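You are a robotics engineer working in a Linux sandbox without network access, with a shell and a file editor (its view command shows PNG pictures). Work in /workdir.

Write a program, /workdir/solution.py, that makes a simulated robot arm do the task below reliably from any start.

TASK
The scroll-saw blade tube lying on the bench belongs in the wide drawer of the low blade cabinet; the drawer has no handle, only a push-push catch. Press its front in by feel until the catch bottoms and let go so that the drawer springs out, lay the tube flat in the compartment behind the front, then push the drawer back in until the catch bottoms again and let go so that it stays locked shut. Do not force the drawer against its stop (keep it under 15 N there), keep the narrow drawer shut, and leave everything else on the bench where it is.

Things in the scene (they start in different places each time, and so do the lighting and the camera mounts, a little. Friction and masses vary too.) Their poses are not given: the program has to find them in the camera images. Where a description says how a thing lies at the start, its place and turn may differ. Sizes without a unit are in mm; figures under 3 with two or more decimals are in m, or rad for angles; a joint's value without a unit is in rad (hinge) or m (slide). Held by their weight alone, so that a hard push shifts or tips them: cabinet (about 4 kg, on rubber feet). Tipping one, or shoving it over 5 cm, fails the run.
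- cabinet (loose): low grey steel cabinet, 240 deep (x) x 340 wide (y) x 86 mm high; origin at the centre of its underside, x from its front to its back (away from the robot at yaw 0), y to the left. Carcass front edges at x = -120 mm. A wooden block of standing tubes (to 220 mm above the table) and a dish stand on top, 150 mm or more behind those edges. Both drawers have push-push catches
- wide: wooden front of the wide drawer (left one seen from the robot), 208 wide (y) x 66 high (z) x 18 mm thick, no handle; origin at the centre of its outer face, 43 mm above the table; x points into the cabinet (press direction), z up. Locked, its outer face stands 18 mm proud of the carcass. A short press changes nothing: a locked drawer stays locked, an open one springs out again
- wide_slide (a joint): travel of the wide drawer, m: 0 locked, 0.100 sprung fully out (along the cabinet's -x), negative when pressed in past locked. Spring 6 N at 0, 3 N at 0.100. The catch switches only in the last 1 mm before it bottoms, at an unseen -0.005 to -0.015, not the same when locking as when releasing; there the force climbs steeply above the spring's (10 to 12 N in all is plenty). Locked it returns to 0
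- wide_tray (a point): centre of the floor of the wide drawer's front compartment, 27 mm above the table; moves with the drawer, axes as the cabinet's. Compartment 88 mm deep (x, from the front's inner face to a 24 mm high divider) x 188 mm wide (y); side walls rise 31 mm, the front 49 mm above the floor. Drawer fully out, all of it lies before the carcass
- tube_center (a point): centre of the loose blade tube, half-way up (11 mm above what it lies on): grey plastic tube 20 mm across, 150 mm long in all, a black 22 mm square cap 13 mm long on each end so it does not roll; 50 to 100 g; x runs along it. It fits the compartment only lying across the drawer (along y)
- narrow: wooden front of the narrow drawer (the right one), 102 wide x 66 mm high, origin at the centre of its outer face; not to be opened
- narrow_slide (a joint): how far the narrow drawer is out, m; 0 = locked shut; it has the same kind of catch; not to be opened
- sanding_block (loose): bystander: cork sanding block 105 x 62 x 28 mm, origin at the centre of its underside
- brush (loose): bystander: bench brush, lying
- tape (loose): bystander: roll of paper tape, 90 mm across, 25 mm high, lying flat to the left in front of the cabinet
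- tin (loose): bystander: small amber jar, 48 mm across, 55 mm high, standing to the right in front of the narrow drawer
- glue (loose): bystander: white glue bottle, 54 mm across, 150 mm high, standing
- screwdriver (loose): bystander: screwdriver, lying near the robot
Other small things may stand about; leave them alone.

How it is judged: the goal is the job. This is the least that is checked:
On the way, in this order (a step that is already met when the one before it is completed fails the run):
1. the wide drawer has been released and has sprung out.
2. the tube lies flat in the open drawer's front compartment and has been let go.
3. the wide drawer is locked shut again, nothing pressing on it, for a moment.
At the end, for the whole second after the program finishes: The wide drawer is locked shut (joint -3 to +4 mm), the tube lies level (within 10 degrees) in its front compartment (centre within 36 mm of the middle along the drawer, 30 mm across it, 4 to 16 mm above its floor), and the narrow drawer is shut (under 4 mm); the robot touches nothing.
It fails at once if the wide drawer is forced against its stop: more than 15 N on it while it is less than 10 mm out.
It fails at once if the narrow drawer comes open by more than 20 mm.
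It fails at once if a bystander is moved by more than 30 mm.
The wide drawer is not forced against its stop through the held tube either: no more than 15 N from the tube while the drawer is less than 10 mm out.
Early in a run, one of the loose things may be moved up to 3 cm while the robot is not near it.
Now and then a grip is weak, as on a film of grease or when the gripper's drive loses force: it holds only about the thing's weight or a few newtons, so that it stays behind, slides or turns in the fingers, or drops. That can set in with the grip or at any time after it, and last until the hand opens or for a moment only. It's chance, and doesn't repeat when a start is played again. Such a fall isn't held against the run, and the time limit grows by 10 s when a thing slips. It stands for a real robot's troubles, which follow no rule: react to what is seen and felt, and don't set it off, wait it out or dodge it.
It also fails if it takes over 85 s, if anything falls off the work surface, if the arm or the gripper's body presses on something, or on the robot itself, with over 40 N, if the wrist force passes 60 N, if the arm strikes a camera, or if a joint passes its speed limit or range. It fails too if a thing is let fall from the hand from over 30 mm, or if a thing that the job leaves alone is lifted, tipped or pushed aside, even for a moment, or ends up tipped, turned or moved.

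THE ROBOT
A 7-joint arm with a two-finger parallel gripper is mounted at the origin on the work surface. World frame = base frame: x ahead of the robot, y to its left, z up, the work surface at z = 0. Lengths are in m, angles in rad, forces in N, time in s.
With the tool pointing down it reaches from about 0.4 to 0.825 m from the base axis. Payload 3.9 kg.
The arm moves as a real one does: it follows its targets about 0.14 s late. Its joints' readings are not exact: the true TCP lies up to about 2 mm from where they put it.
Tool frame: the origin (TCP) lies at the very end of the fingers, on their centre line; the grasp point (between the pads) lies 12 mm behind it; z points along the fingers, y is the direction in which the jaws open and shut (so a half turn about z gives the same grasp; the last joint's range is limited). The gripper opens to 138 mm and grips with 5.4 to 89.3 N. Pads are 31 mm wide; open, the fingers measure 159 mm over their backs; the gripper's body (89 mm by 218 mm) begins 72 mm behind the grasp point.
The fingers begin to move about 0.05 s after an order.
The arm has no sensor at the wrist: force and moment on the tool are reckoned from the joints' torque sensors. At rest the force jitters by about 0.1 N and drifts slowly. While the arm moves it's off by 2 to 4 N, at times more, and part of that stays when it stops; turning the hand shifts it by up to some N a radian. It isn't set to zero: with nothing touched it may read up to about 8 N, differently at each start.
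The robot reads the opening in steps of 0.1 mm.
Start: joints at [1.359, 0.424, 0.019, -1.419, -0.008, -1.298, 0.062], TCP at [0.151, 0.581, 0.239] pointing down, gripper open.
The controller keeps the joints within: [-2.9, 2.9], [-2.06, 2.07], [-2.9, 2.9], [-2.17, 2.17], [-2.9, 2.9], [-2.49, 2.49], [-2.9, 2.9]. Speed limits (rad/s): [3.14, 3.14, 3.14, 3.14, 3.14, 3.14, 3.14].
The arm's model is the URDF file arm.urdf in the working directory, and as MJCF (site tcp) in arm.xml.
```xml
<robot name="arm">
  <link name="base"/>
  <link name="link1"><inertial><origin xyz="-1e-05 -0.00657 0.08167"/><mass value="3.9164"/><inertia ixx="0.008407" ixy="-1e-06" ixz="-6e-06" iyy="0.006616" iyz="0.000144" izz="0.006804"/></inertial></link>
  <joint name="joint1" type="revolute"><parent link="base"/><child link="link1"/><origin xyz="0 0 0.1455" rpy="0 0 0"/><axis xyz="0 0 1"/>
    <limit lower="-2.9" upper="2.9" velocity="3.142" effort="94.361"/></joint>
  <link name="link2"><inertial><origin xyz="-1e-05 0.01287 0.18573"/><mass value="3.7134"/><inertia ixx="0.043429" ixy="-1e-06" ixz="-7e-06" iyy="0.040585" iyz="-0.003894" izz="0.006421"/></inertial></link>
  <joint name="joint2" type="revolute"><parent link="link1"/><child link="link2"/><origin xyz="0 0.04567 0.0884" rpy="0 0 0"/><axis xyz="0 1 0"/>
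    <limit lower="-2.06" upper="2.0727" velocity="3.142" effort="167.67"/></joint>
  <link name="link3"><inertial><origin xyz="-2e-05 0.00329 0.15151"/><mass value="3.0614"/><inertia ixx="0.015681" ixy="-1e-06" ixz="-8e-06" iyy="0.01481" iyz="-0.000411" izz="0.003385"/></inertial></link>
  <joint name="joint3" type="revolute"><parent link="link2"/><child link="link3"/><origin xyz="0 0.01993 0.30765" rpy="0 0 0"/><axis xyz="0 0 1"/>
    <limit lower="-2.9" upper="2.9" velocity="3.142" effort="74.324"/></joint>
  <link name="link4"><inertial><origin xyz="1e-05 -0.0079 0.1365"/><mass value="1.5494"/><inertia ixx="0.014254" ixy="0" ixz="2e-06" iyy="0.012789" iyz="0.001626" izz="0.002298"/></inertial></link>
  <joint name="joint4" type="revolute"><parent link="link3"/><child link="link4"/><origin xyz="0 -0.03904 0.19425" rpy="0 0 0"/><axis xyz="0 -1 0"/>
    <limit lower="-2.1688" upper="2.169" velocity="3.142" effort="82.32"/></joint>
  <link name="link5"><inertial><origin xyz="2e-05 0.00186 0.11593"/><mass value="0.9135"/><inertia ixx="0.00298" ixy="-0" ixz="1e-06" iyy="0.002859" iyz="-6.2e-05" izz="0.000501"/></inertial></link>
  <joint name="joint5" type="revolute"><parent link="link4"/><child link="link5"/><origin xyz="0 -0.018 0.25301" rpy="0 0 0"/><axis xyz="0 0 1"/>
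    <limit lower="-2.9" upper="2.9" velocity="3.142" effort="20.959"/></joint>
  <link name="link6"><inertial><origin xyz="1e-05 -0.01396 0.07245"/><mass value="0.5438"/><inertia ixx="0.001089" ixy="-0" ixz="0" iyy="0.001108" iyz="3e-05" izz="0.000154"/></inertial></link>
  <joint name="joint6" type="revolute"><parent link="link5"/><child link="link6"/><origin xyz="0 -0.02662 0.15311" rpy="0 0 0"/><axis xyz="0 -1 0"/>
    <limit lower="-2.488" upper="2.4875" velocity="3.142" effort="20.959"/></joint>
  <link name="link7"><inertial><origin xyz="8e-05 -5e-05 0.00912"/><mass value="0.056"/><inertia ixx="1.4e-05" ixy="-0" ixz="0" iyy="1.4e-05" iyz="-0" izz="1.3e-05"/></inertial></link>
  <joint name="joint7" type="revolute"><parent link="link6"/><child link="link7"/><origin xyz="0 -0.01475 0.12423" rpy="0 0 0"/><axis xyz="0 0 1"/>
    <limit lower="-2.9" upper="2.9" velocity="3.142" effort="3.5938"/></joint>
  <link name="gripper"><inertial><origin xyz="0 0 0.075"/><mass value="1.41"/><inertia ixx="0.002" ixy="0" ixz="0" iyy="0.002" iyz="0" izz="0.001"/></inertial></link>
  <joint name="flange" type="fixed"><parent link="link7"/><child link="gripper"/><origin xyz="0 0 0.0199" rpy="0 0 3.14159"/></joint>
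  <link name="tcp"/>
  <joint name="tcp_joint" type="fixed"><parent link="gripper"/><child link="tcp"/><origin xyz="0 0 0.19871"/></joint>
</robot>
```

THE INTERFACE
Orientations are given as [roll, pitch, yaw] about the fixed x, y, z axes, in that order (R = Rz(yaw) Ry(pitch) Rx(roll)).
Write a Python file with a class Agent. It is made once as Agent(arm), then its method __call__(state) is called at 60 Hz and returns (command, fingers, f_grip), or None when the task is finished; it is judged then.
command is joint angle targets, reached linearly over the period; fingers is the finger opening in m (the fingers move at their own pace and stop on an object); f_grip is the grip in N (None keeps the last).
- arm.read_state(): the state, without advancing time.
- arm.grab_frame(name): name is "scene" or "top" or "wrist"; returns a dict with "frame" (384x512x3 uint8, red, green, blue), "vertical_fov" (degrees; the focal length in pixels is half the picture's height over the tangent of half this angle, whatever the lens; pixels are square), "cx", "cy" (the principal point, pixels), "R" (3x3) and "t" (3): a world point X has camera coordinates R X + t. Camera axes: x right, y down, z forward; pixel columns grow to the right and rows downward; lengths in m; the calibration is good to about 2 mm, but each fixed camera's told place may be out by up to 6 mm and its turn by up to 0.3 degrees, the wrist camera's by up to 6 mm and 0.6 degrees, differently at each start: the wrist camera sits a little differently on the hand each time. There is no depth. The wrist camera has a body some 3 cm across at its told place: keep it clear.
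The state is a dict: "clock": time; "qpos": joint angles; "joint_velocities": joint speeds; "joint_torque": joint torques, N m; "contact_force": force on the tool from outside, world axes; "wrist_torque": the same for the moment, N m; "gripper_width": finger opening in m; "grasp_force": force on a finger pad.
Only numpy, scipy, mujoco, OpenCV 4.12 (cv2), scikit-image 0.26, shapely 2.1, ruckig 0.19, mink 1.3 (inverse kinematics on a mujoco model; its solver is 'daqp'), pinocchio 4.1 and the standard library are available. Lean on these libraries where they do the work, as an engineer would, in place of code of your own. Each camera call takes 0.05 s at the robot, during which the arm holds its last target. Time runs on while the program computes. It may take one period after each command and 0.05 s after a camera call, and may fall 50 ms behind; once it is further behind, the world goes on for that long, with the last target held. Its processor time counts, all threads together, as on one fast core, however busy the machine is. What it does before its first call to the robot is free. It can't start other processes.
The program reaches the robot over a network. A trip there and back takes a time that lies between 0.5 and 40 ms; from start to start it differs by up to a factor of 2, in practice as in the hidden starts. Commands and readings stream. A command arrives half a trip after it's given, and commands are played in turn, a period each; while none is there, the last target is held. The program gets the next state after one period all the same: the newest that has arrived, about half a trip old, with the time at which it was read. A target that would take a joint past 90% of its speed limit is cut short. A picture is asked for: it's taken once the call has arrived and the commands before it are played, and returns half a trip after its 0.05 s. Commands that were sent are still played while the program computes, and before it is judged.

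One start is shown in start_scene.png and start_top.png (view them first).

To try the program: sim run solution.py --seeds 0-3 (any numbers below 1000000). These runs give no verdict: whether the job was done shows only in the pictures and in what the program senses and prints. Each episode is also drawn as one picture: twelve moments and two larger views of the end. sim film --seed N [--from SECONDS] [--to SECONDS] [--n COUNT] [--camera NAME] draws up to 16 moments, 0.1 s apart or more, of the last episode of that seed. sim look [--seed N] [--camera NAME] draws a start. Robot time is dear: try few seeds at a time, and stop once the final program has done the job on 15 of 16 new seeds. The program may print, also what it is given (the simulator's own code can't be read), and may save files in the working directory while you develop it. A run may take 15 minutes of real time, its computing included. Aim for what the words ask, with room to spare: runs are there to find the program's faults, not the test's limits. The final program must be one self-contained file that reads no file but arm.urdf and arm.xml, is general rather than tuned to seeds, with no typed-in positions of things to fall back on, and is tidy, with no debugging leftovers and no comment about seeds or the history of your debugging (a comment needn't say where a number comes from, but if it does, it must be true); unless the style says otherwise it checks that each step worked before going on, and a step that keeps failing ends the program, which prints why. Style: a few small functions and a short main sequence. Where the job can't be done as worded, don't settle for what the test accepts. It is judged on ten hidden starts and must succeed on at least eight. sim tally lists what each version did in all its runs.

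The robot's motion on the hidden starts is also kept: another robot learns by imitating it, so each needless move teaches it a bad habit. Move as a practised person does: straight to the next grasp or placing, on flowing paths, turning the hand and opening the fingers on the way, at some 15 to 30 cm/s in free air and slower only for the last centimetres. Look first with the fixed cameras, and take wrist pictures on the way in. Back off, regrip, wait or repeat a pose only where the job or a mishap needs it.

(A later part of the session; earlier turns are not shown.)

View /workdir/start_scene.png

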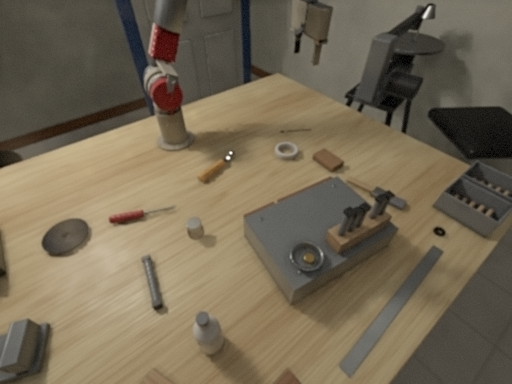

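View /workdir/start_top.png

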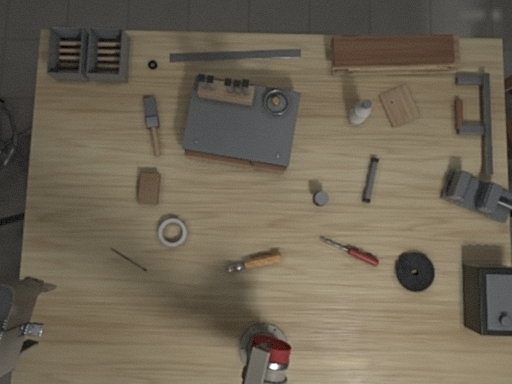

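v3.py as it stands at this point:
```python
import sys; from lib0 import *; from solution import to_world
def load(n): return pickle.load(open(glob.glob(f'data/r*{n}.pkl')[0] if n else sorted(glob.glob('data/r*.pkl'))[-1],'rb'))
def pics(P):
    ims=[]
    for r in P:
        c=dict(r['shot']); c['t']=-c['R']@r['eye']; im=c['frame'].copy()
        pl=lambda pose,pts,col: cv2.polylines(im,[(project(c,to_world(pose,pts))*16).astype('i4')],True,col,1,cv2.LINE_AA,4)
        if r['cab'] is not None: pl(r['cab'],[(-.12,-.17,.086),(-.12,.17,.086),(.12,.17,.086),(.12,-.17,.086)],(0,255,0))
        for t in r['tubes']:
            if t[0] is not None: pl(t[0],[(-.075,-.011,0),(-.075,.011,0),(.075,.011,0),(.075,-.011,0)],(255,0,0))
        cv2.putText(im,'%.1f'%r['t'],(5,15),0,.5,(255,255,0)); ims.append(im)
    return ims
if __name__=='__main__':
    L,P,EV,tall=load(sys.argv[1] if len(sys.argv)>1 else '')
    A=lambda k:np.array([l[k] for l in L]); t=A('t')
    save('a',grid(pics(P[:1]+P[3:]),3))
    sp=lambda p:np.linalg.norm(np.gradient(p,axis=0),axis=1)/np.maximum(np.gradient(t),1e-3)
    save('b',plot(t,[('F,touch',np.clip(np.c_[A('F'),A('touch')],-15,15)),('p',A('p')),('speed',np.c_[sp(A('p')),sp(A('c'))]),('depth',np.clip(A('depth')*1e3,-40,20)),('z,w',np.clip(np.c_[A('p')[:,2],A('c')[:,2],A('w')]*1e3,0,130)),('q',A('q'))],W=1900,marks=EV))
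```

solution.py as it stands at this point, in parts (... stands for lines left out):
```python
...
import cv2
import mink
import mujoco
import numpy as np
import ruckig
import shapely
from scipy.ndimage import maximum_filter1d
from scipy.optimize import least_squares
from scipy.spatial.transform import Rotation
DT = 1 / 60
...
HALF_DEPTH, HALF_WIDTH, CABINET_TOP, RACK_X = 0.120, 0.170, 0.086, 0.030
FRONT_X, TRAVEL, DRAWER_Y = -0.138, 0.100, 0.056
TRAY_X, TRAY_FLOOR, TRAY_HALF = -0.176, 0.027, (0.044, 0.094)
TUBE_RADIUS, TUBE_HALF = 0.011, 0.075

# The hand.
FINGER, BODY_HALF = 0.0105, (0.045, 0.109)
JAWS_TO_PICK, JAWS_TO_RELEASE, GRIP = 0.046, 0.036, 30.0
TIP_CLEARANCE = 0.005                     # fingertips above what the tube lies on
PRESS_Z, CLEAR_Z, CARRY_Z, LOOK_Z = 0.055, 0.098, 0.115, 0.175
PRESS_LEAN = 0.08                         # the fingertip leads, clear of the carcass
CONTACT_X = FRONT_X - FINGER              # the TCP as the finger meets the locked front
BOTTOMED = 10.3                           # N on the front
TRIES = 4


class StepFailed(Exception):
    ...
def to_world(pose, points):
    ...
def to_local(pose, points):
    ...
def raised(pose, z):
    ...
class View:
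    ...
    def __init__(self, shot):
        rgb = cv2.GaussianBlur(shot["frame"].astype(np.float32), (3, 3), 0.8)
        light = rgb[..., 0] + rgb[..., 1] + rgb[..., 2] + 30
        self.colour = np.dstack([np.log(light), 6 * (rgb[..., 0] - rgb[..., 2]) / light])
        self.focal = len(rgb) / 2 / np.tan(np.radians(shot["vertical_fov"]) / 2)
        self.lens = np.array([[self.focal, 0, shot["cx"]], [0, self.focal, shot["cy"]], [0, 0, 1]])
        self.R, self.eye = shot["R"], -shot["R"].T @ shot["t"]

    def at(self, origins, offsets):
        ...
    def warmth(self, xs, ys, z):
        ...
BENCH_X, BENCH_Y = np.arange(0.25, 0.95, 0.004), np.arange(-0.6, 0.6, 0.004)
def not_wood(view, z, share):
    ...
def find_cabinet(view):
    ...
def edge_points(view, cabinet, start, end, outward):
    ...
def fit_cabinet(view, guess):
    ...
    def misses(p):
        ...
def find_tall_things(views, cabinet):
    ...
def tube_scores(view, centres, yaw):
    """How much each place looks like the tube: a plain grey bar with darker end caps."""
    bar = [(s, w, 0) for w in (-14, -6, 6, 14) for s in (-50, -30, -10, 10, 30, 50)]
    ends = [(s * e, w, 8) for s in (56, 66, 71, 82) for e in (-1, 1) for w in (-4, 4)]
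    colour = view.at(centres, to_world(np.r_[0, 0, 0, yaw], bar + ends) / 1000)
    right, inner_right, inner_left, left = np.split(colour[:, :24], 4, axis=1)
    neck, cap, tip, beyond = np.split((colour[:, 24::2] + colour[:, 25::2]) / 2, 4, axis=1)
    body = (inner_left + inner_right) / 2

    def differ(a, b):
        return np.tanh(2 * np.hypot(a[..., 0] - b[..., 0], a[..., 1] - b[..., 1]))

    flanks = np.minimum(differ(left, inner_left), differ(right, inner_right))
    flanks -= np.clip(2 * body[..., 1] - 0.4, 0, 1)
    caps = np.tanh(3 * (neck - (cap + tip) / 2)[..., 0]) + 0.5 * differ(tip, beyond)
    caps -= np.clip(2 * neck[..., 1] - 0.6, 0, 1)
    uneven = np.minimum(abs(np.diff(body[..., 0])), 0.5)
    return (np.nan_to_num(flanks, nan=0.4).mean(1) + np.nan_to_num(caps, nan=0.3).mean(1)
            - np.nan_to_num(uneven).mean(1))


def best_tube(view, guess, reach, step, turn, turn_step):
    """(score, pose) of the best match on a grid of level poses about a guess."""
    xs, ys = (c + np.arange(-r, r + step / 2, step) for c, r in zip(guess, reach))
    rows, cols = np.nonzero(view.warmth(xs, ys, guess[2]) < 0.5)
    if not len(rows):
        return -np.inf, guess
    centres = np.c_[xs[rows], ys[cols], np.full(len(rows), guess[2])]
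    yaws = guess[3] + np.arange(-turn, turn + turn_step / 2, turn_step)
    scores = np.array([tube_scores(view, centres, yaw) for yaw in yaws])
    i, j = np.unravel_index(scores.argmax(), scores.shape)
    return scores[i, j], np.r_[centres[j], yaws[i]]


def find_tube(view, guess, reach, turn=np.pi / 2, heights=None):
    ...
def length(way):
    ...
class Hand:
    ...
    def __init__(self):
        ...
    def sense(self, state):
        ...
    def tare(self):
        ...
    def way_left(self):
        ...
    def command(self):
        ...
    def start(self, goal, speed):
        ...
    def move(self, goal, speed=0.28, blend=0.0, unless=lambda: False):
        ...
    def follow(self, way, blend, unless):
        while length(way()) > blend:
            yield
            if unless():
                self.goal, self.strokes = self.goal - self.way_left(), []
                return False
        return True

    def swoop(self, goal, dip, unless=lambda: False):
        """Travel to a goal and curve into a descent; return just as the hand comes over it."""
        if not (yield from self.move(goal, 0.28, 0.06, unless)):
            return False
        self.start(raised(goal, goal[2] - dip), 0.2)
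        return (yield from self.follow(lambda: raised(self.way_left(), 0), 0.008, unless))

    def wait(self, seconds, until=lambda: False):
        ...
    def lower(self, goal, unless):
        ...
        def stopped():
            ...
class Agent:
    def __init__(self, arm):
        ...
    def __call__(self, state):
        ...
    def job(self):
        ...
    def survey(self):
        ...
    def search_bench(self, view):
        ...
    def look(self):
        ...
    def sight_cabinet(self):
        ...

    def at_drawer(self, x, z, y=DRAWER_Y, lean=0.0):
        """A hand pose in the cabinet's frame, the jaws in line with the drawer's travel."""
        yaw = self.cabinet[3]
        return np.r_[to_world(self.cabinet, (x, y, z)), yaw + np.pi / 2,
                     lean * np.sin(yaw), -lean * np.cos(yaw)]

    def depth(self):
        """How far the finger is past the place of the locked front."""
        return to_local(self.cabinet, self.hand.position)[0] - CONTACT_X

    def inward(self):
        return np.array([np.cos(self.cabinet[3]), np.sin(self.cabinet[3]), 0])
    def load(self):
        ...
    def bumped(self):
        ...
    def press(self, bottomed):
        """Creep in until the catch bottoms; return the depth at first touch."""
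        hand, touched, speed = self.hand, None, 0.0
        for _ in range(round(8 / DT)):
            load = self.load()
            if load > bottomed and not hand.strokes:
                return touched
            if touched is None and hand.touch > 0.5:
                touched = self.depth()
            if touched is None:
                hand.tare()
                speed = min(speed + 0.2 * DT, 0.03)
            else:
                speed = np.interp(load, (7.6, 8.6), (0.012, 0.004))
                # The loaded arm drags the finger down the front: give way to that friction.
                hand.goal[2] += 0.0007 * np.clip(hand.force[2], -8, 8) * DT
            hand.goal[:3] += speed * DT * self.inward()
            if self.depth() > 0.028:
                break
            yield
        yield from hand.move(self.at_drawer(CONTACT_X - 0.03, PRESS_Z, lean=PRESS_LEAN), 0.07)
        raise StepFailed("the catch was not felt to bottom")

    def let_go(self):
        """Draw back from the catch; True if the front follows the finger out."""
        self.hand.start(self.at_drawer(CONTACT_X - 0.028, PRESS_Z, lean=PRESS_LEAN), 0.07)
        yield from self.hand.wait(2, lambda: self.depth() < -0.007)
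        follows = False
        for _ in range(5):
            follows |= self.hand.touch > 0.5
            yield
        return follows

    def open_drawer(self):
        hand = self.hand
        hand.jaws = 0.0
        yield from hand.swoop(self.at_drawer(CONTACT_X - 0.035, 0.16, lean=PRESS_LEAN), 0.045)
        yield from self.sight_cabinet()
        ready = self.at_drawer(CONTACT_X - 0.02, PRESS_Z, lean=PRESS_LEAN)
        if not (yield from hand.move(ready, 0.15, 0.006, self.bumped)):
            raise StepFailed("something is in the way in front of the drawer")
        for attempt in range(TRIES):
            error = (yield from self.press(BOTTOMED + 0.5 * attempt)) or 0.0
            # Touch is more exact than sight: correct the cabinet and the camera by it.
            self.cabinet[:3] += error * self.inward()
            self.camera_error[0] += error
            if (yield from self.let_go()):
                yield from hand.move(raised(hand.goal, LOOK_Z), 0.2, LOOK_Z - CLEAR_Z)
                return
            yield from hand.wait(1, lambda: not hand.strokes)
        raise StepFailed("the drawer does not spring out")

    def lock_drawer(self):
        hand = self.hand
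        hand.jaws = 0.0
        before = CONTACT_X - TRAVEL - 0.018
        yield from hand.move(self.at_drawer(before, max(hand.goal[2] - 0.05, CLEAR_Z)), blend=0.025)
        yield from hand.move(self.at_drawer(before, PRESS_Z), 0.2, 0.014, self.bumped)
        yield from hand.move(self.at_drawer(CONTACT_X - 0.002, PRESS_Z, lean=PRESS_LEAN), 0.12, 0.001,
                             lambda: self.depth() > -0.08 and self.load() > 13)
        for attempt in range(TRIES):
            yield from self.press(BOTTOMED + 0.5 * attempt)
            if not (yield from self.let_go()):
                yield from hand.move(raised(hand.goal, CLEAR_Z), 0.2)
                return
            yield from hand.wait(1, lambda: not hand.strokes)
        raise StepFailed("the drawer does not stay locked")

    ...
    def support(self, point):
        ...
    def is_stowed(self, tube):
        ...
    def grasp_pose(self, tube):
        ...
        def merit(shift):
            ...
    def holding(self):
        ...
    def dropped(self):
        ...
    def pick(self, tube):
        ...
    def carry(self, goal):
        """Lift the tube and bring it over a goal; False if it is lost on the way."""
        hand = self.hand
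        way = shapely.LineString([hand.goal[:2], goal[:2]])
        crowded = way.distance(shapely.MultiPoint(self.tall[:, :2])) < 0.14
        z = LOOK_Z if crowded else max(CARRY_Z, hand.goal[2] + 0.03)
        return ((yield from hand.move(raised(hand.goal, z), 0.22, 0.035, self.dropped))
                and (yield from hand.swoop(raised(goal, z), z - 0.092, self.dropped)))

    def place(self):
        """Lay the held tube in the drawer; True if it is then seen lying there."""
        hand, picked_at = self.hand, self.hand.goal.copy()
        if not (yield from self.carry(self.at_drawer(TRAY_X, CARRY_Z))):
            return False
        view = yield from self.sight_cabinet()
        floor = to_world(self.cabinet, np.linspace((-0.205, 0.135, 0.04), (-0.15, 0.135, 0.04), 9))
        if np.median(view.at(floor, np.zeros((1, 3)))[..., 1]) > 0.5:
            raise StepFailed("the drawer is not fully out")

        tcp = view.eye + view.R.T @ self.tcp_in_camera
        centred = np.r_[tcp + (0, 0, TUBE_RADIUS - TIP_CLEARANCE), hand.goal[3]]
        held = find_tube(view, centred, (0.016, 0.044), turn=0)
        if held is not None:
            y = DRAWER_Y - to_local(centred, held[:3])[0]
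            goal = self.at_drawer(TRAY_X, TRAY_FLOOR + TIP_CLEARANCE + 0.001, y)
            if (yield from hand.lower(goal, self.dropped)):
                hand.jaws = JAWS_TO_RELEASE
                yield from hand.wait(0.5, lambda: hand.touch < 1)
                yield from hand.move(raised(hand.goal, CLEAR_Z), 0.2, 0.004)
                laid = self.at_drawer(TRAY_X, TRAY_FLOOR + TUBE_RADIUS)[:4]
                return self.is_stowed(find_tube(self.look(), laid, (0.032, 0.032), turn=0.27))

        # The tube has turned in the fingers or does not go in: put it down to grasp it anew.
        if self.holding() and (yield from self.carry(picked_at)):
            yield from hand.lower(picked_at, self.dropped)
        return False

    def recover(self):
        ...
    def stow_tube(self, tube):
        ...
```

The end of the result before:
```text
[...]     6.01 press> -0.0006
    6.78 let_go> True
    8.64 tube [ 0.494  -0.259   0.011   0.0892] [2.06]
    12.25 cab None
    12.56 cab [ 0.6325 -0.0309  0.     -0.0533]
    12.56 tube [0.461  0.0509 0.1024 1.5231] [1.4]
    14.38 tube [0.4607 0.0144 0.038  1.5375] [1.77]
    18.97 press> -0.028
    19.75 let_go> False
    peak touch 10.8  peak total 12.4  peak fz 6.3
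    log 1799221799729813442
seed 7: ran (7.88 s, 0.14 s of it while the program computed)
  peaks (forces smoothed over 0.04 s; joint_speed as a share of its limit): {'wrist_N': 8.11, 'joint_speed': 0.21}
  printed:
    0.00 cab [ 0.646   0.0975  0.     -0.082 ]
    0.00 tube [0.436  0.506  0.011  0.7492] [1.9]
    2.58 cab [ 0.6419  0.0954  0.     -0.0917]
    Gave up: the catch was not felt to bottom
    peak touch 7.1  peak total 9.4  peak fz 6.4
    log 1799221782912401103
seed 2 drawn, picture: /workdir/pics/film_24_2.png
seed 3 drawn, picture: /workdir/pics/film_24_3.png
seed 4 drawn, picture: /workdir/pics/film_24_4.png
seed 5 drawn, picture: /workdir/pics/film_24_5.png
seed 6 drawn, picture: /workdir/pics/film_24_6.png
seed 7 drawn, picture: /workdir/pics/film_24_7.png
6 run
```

```bash
cd /workdir; python v3.py 82912401103; cp pics/b.png pics/c.png; python - <<'E'
from v3 import *
o=[]
for n in ('82912401103','70712292617','77180847593','99729813442'):
    L,P,EV,_=load(n); o+=pics(P[3:] if len(P)<6 else P[5:])
save('a',grid(o,4))
E
python -c "
import subprocess,shutil
shutil.copy('pics/a.png','pics/d.png')"; python v3.py 70712292617
```

View /workdir/pics/d.png

View /workdir/pics/c.png

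View /workdir/pics/b.png

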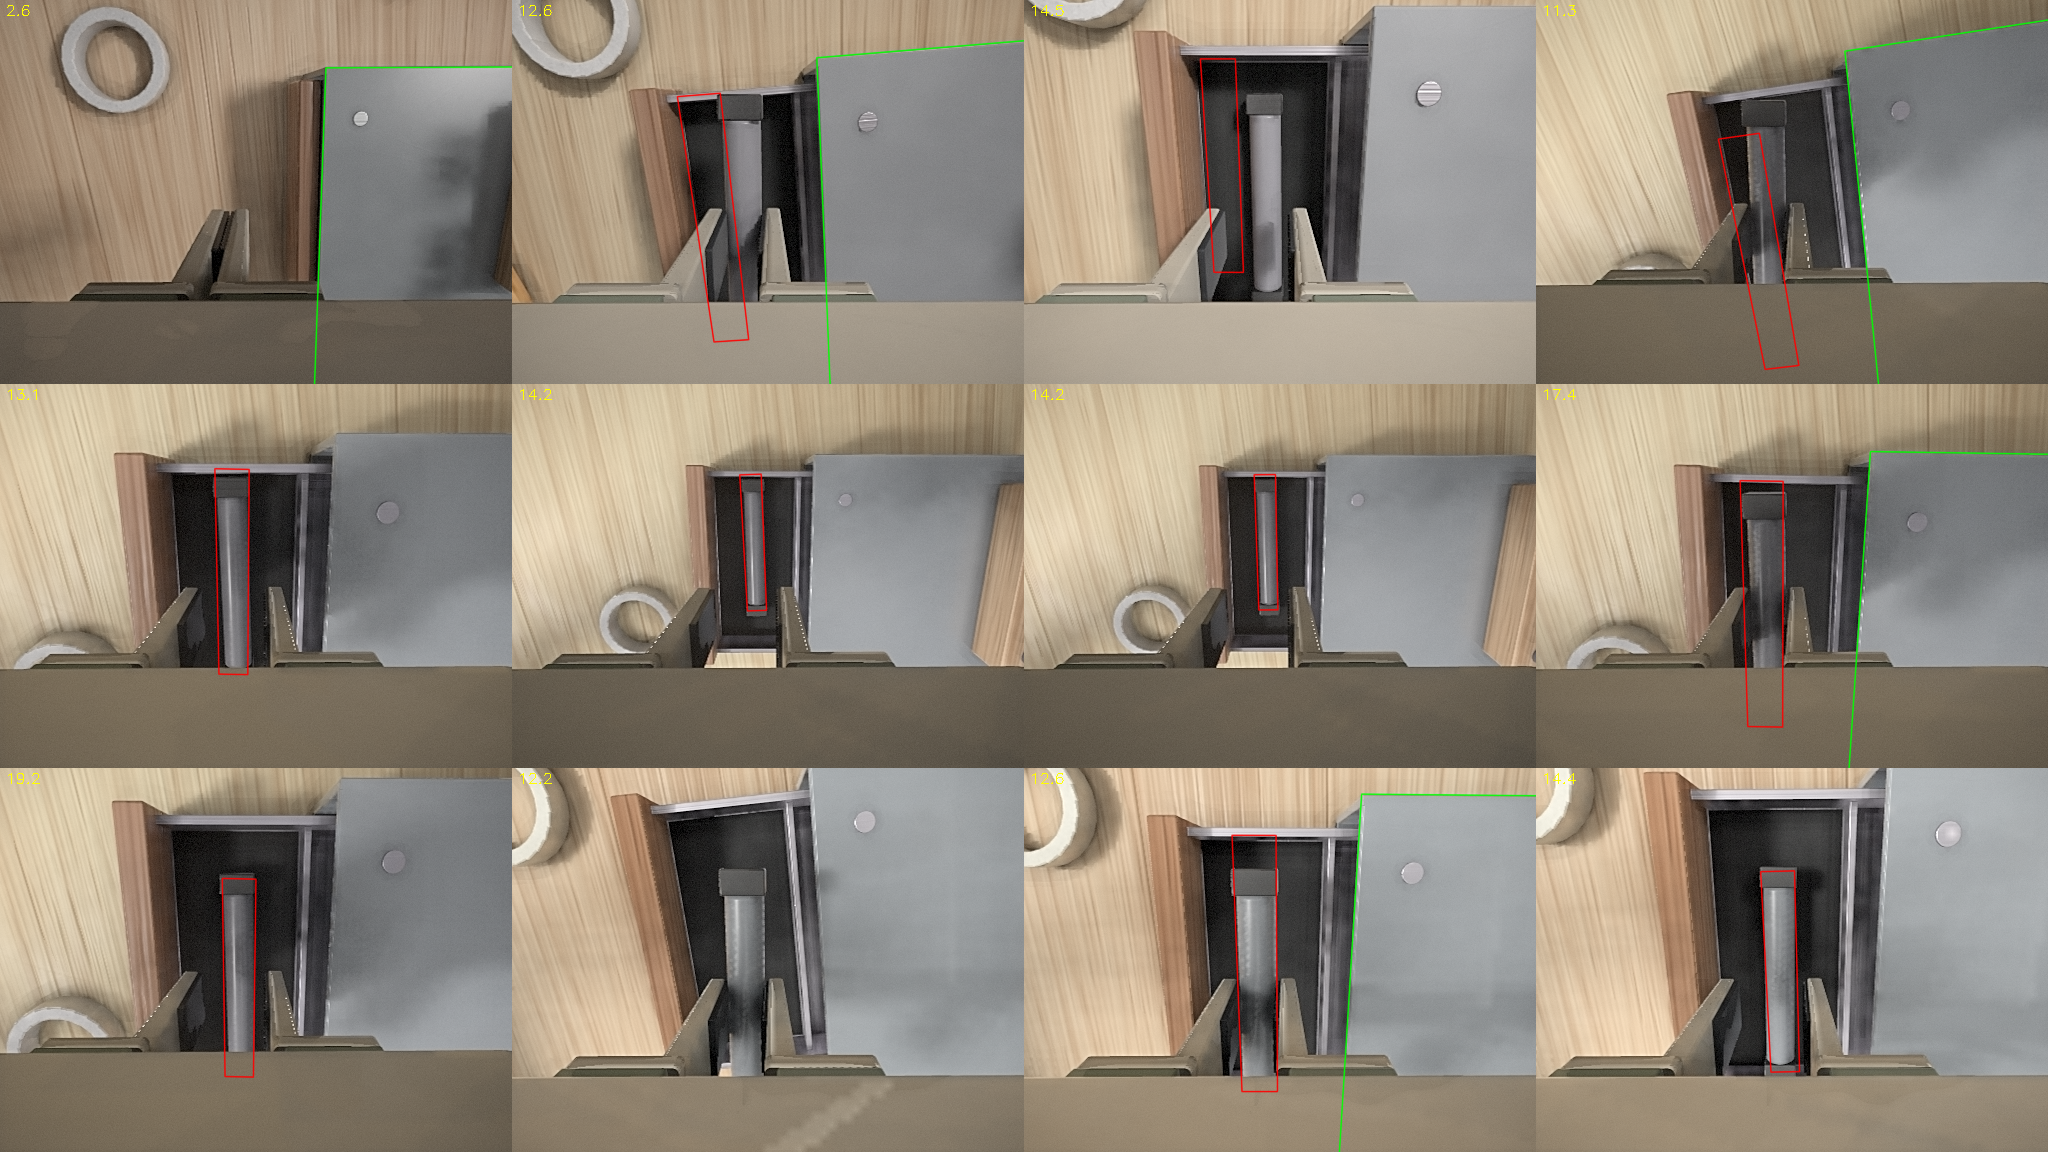

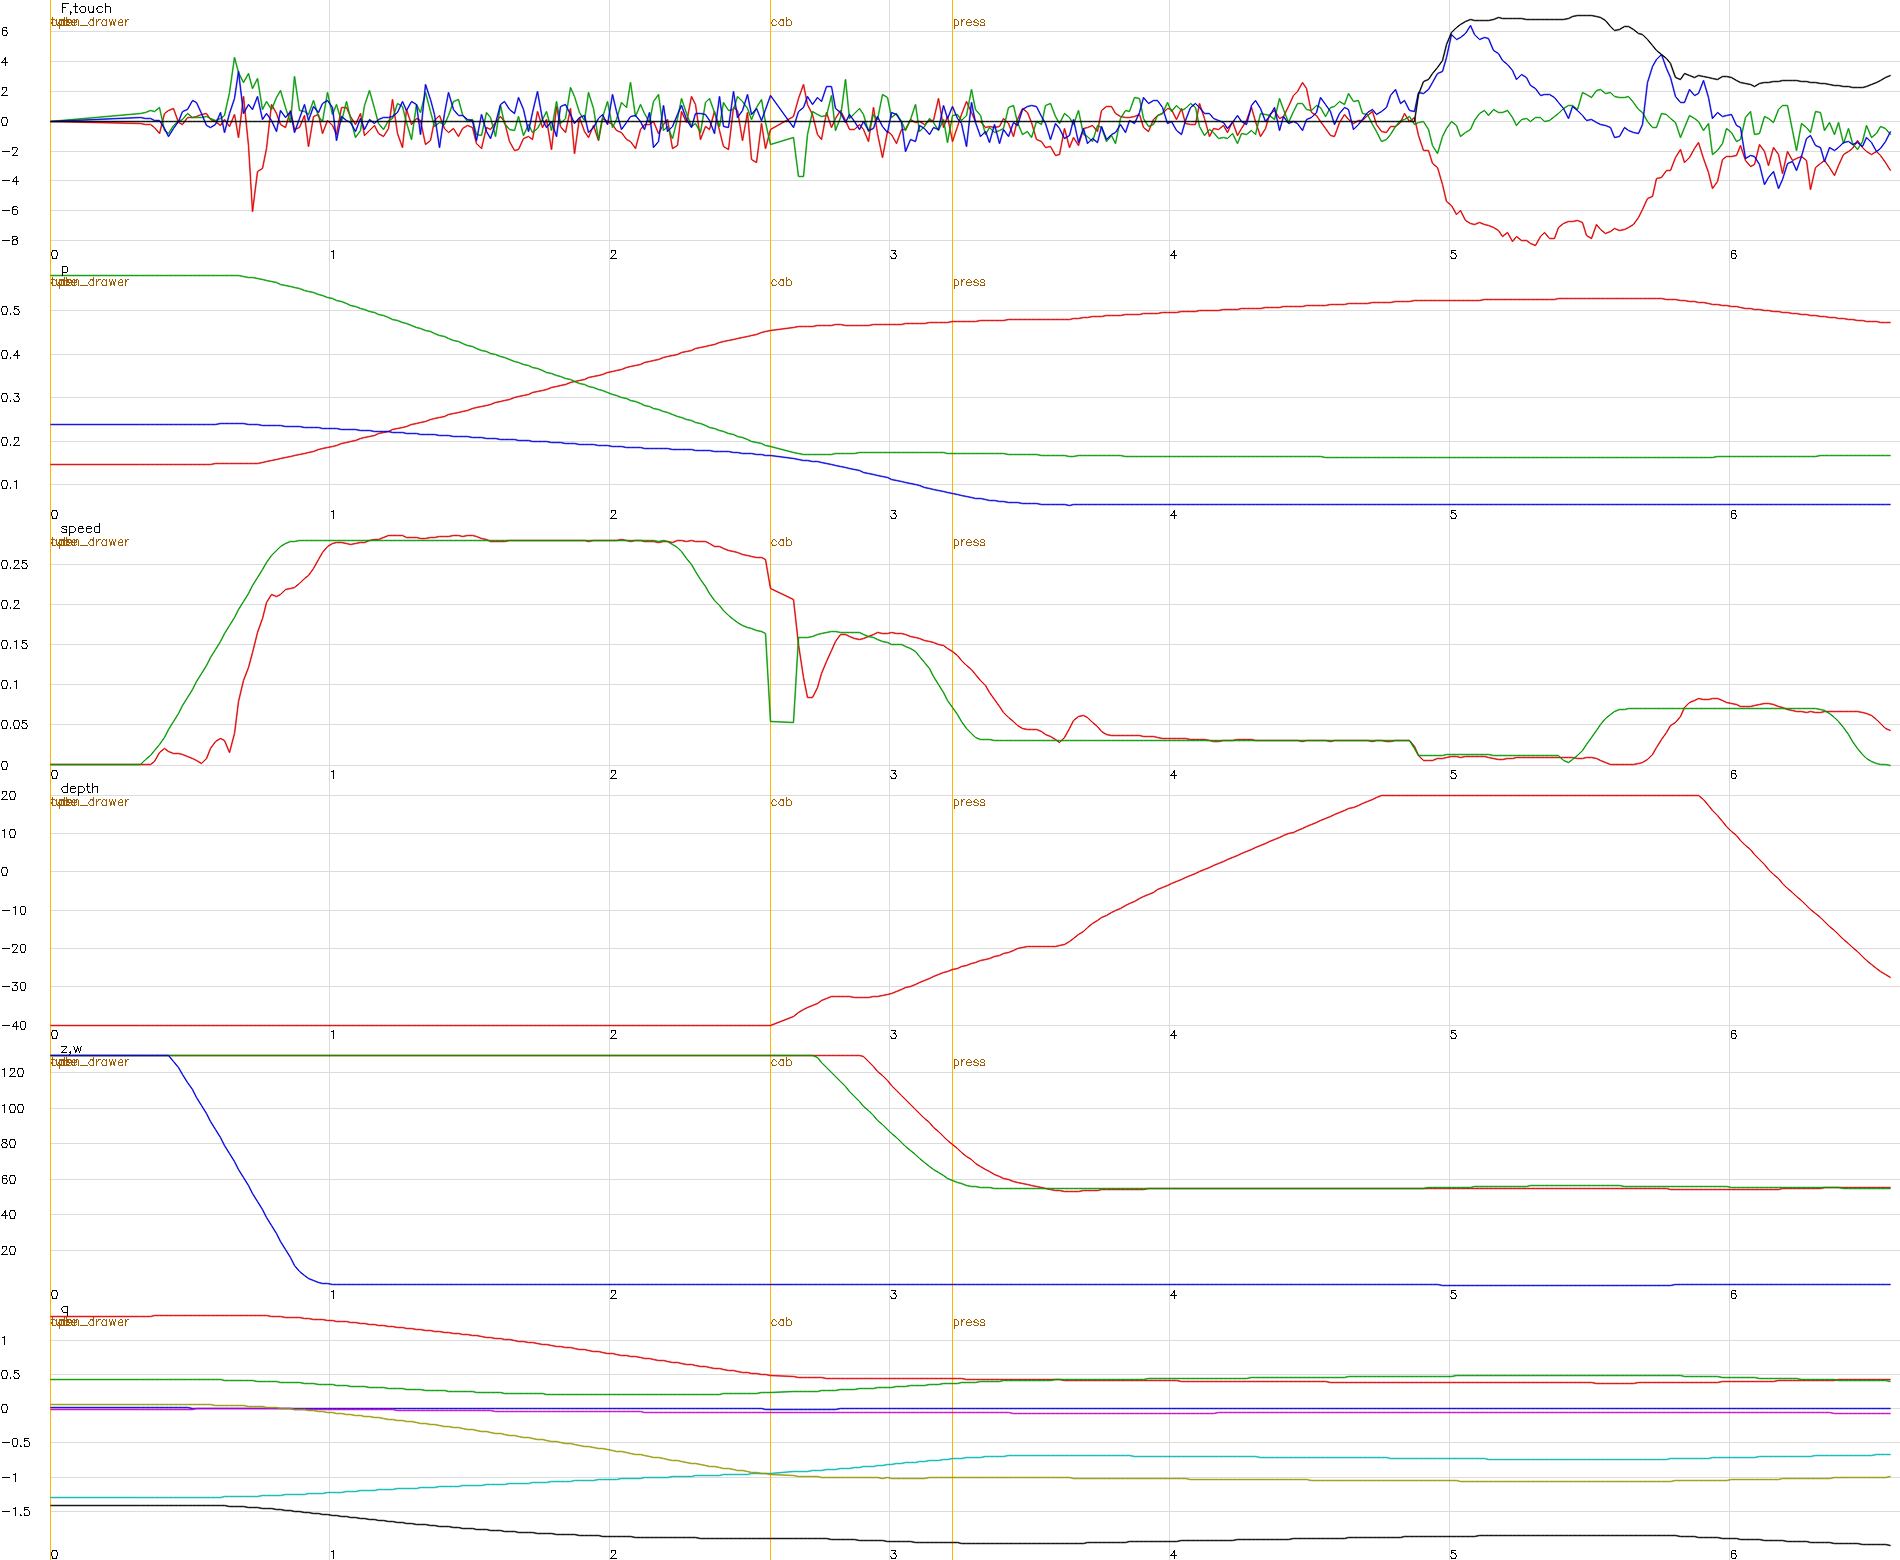

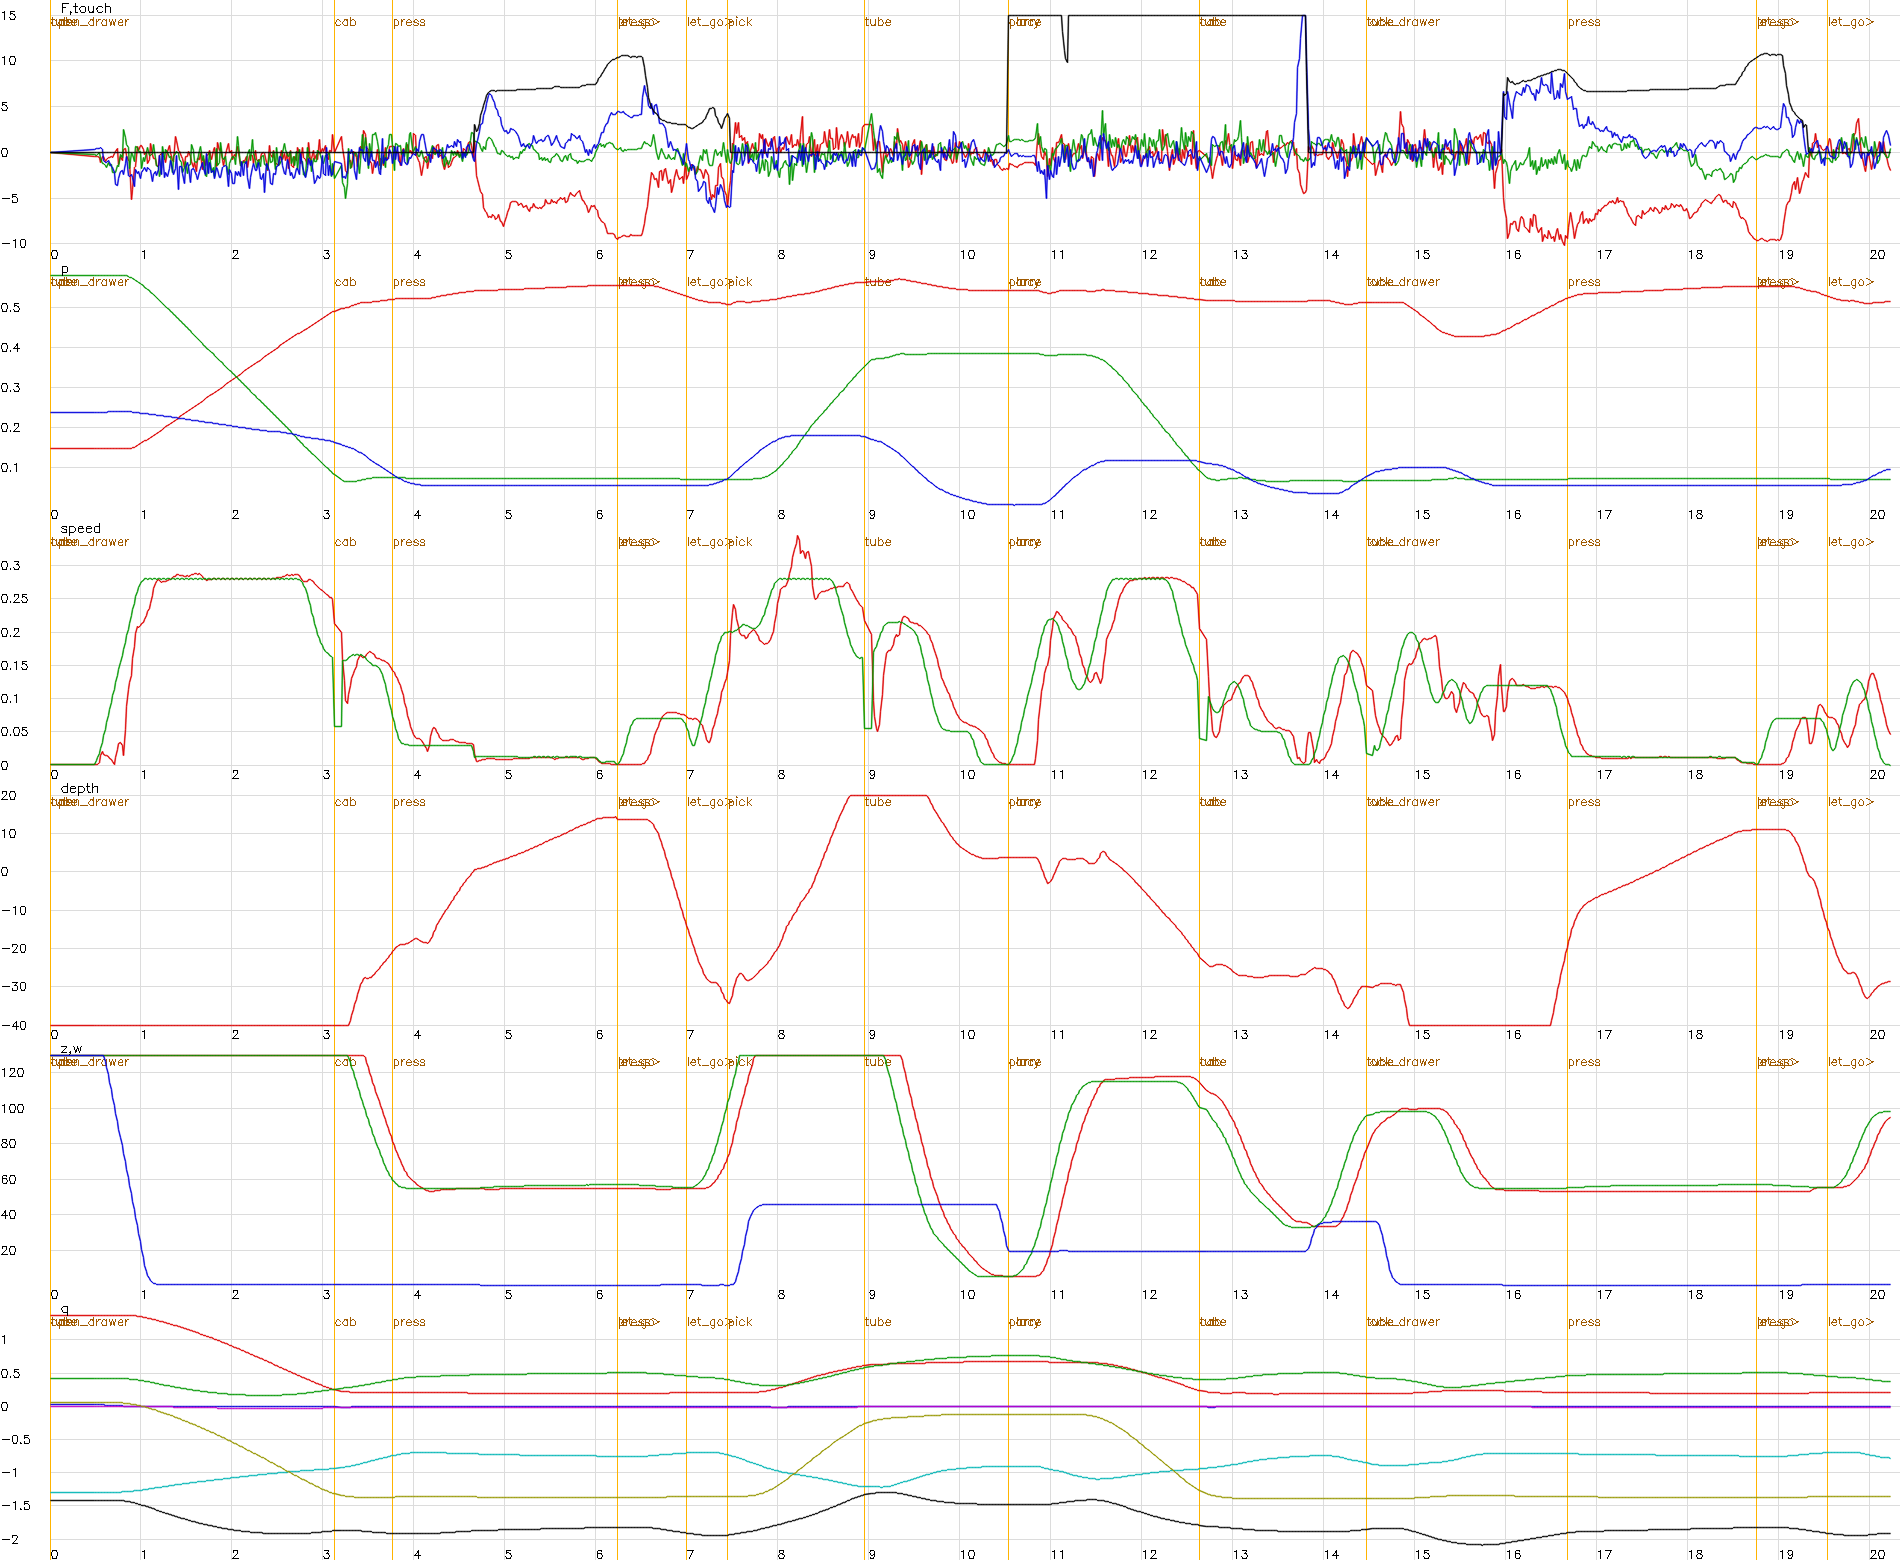

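```bash
cd /workdir; sim film --seed 7 --from 2.2 --to 4.4 --n 12 --camera scene
```

```text
picture: /workdir/pics/part_0_7.png
```

View /workdir/pics/part_0_7.png

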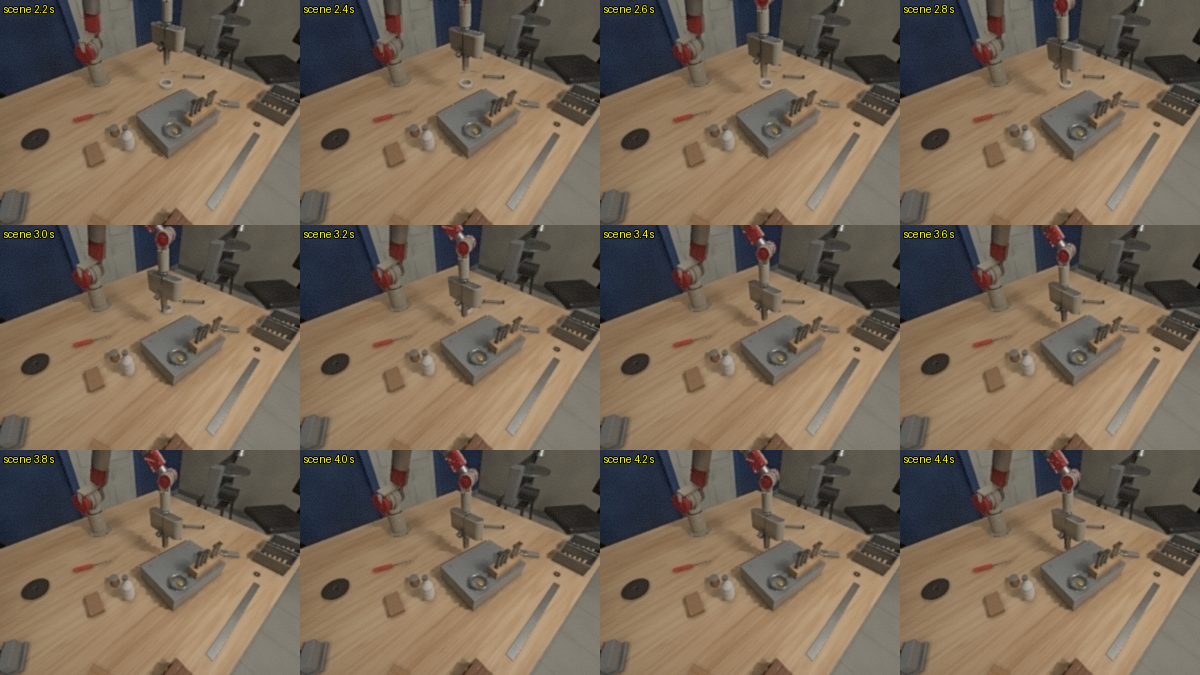

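```bash
cd /workdir; cat > rep.py <<'E'
s=open('solution.py').read()
def rep(a,b):
    global s
    assert s.count(a)==1,(a,s.count(a)); s=s.replace(a,b); open('solution.py','w').write(s)
def between(a,b,new):
    global s
    i=s.index(a); j=s.index(b,i); s=s[:i]+new+s[j:]; open('solution.py','w').write(s)
E
python - <<'E'
from rep import *
rep('''        self.focal =''','''        self.brightness = np.percentile(self.colour[::8, ::8, 0], 80)
        self.focal =''')
between('    flanks = np.minimum','def best_tube','''    def not_grey(c):
        return np.clip(2 * c[..., 1] - 0.4, 0, 1) + np.clip(2 * (view.brightness - c[..., 0] - 1), 0, 1)

    flanks = np.minimum(differ(left, inner_left), differ(right, inner_right)) - not_grey(body)
    darker = np.tanh(3 * (neck - np.maximum(cap, tip))[..., 0])
    caps = darker + 0.5 * differ(tip, beyond) - not_grey(neck) - abs(cap - tip)[..., 0].clip(0, 0.5)
    bar = np.c_[neck[:, 0, 0], body[..., 0], neck[:, 1, 0]]
    uneven = abs(np.diff(bar)).clip(0, 0.5)
    return (np.nan_to_num(flanks, nan=0.4).mean(1) + np.nan_to_num(caps, nan=0.3).mean(1)
            - 2 * np.nan_to_num(uneven).mean(1))


''')
rep("    bar = np.c_[neck[:, 0, 0], body[..., 0], neck[:, 1, 0]]\n    uneven = abs(np.diff(bar)).clip(0, 0.5)","    uneven = abs(np.diff(np.c_[neck[:, 0, 0], body[..., 0], neck[:, 1, 0]])).clip(0, 0.5)")
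rep('''        return (yield from self.follow(lambda: raised(self.way_left(), 0), 0.008, unless))''','''        return (yield from self.follow(lambda: np.r_[goal[:2] - self.position[:2], 0, 0], near, unless))''')
rep("def swoop(self, goal, dip, unless","def swoop(self, goal, dip, near=0.025, unless")
rep("z - 0.092, self.dropped","z - 0.092, 0.012, self.dropped")
rep('''tcp + (0, 0, TUBE_RADIUS - TIP_CLEARANCE), hand.goal[3]]''','''tcp + (0, 0, TUBE_RADIUS - TIP_CLEARANCE),
                        np.arctan2(view.R[0, 1], view.R[0, 0]) + np.pi / 2]''')
rep('''    def depth(self):''','''    def at_front(self, depth, z=PRESS_Z, lean=PRESS_LEAN):
        return self.at_drawer(CONTACT_X + depth, z, PRESS_Y, lean)

    def depth(self):''')
rep("PRESS_LEAN = 0.08 ","PRESS_Y = 0.072                           # the wrist camera sees the cabinet's left edge\nPRESS_LEAN = 0.08 ")
rep("0.2 * DT, 0.03)","0.2 * DT, 0.04)")
rep("if self.depth() > 0.028:","if self.depth() > (0.045 if touched is None else max(touched, 0) + 0.025):")
rep("self.at_drawer(CONTACT_X - 0.03, PRESS_Z, lean=PRESS_LEAN)","self.at_front(-0.03)")
rep("self.at_drawer(CONTACT_X - 0.028, PRESS_Z, lean=PRESS_LEAN)","self.at_front(-0.028)")
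between("    def open_drawer","        for attempt in range(TRIES):\n            yield from self.press",'''    def learn_from_touch(self, depth):
        """Touch is more exact than sight: correct the cabinet and the wrist camera by it."""
        self.cabinet[:3] += depth * self.inward()
        seen = fit_cabinet(self.look(), self.cabinet)
        if seen is not None:
            error = to_local(seen, self.cabinet[:3])[0]
            self.camera_error[0] += error
            self.cabinet = np.r_[to_world(seen, (error, 0, 0)), seen[3]]

    def reach_front(self):
        hand = self.hand
        hand.jaws = 0.0
        yield from hand.swoop(self.at_front(-0.05, 0.16), 0.045)
        for _ in range(TRIES):
            yield from self.sight_cabinet()
            if (yield from hand.move(self.at_front(-0.038), 0.15, 0.015, self.bumped)):
                return
            yield from hand.move(self.at_front(-0.05, 0.16))
        raise StepFailed("something is in the way in front of the drawer")

    def open_drawer(self):
        hand = self.hand
        yield from self.reach_front()
        for attempt in range(TRIES):
            self.learn_from_touch((yield from self.press(BOTTOMED + 0.5 * attempt)))
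            if (yield from self.let_go()):
                yield from hand.move(raised(hand.goal, LOOK_Z), 0.2, LOOK_Z - CLEAR_Z)
                return
            yield from hand.wait(1, lambda: not hand.strokes)
        raise StepFailed("the drawer does not spring out")

    def lock_drawer(self):
        hand = self.hand
        hand.jaws = 0.0
        yield from hand.move(self.at_front(-TRAVEL - 0.018, CLEAR_Z, lean=0), blend=0.025)
        yield from hand.move(self.at_front(-TRAVEL - 0.018, lean=0), 0.2, 0.014, self.bumped)
        yield from hand.move(self.at_front(-0.002), 0.12, 0.001,
                             lambda: self.depth() > -0.08 and self.load() > 13)
''')
rep("if load > bottomed and not hand.strokes:","if touched is not None and load > bottomed and not hand.strokes:")
rep("if touched is None and hand.touch > 0.5:","if touched is None and (hand.touch > 0.5 or load > 3):")
E
cat > t3.py <<'E'
# offline re-run of all logged tube searches with the current code
from v3 import *; import solution as S, sys
fs=sorted(glob.glob('data/r*.pkl'))[int(sys.argv[1]):]
o=[]; bt=S.best_tube; SC=[]
def b(v,g,r,step,*a):
    x=bt(v,g,r,step,*a)
    if step<.002: SC.append(round(float(x[0]),2))
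    return x
S.best_tube=b
for f in fs:
    L,P,EV,_=pickle.load(open(f,'rb'))
    for r in P[3:]:
        if not r['tubes']: continue
        v=S.View(r['shot']); v.colour[288:]=np.nan; v.eye=r['eye']; _,g,a,k=r['tubes'][0]; g=g.copy()
        if k.get('turn')==0: g[3]=np.arctan2(v.R[0,1],v.R[0,0])+np.pi/2
        if len(sys.argv)>2 and sys.argv[2] not in k: continue
        SC.clear(); t=S.find_tube(v,g,*a,**k); r['tubes']=[(t,)]; r['cab']=None
        im=pics([r])[0][20:320,(110 if len(sys.argv)<3 else 0):(370 if len(sys.argv)<3 else 512)].copy(); cv2.putText(im,str(SC)+(' %.3f'%t[2] if t is not None else ''),(3,295),0,.5,(255,255,0))
        if k.get('turn')==0 and t is not None: cv2.putText(im,str((S.to_local(g,t[:3])[:2]*1e3).round(0)),(3,275),0,.5,(0,255,255))
        o.append(im)
save('a',grid(o,7 if len(sys.argv)<3 else 4))
E
python t3.py 0
```

View /workdir/pics/a.png

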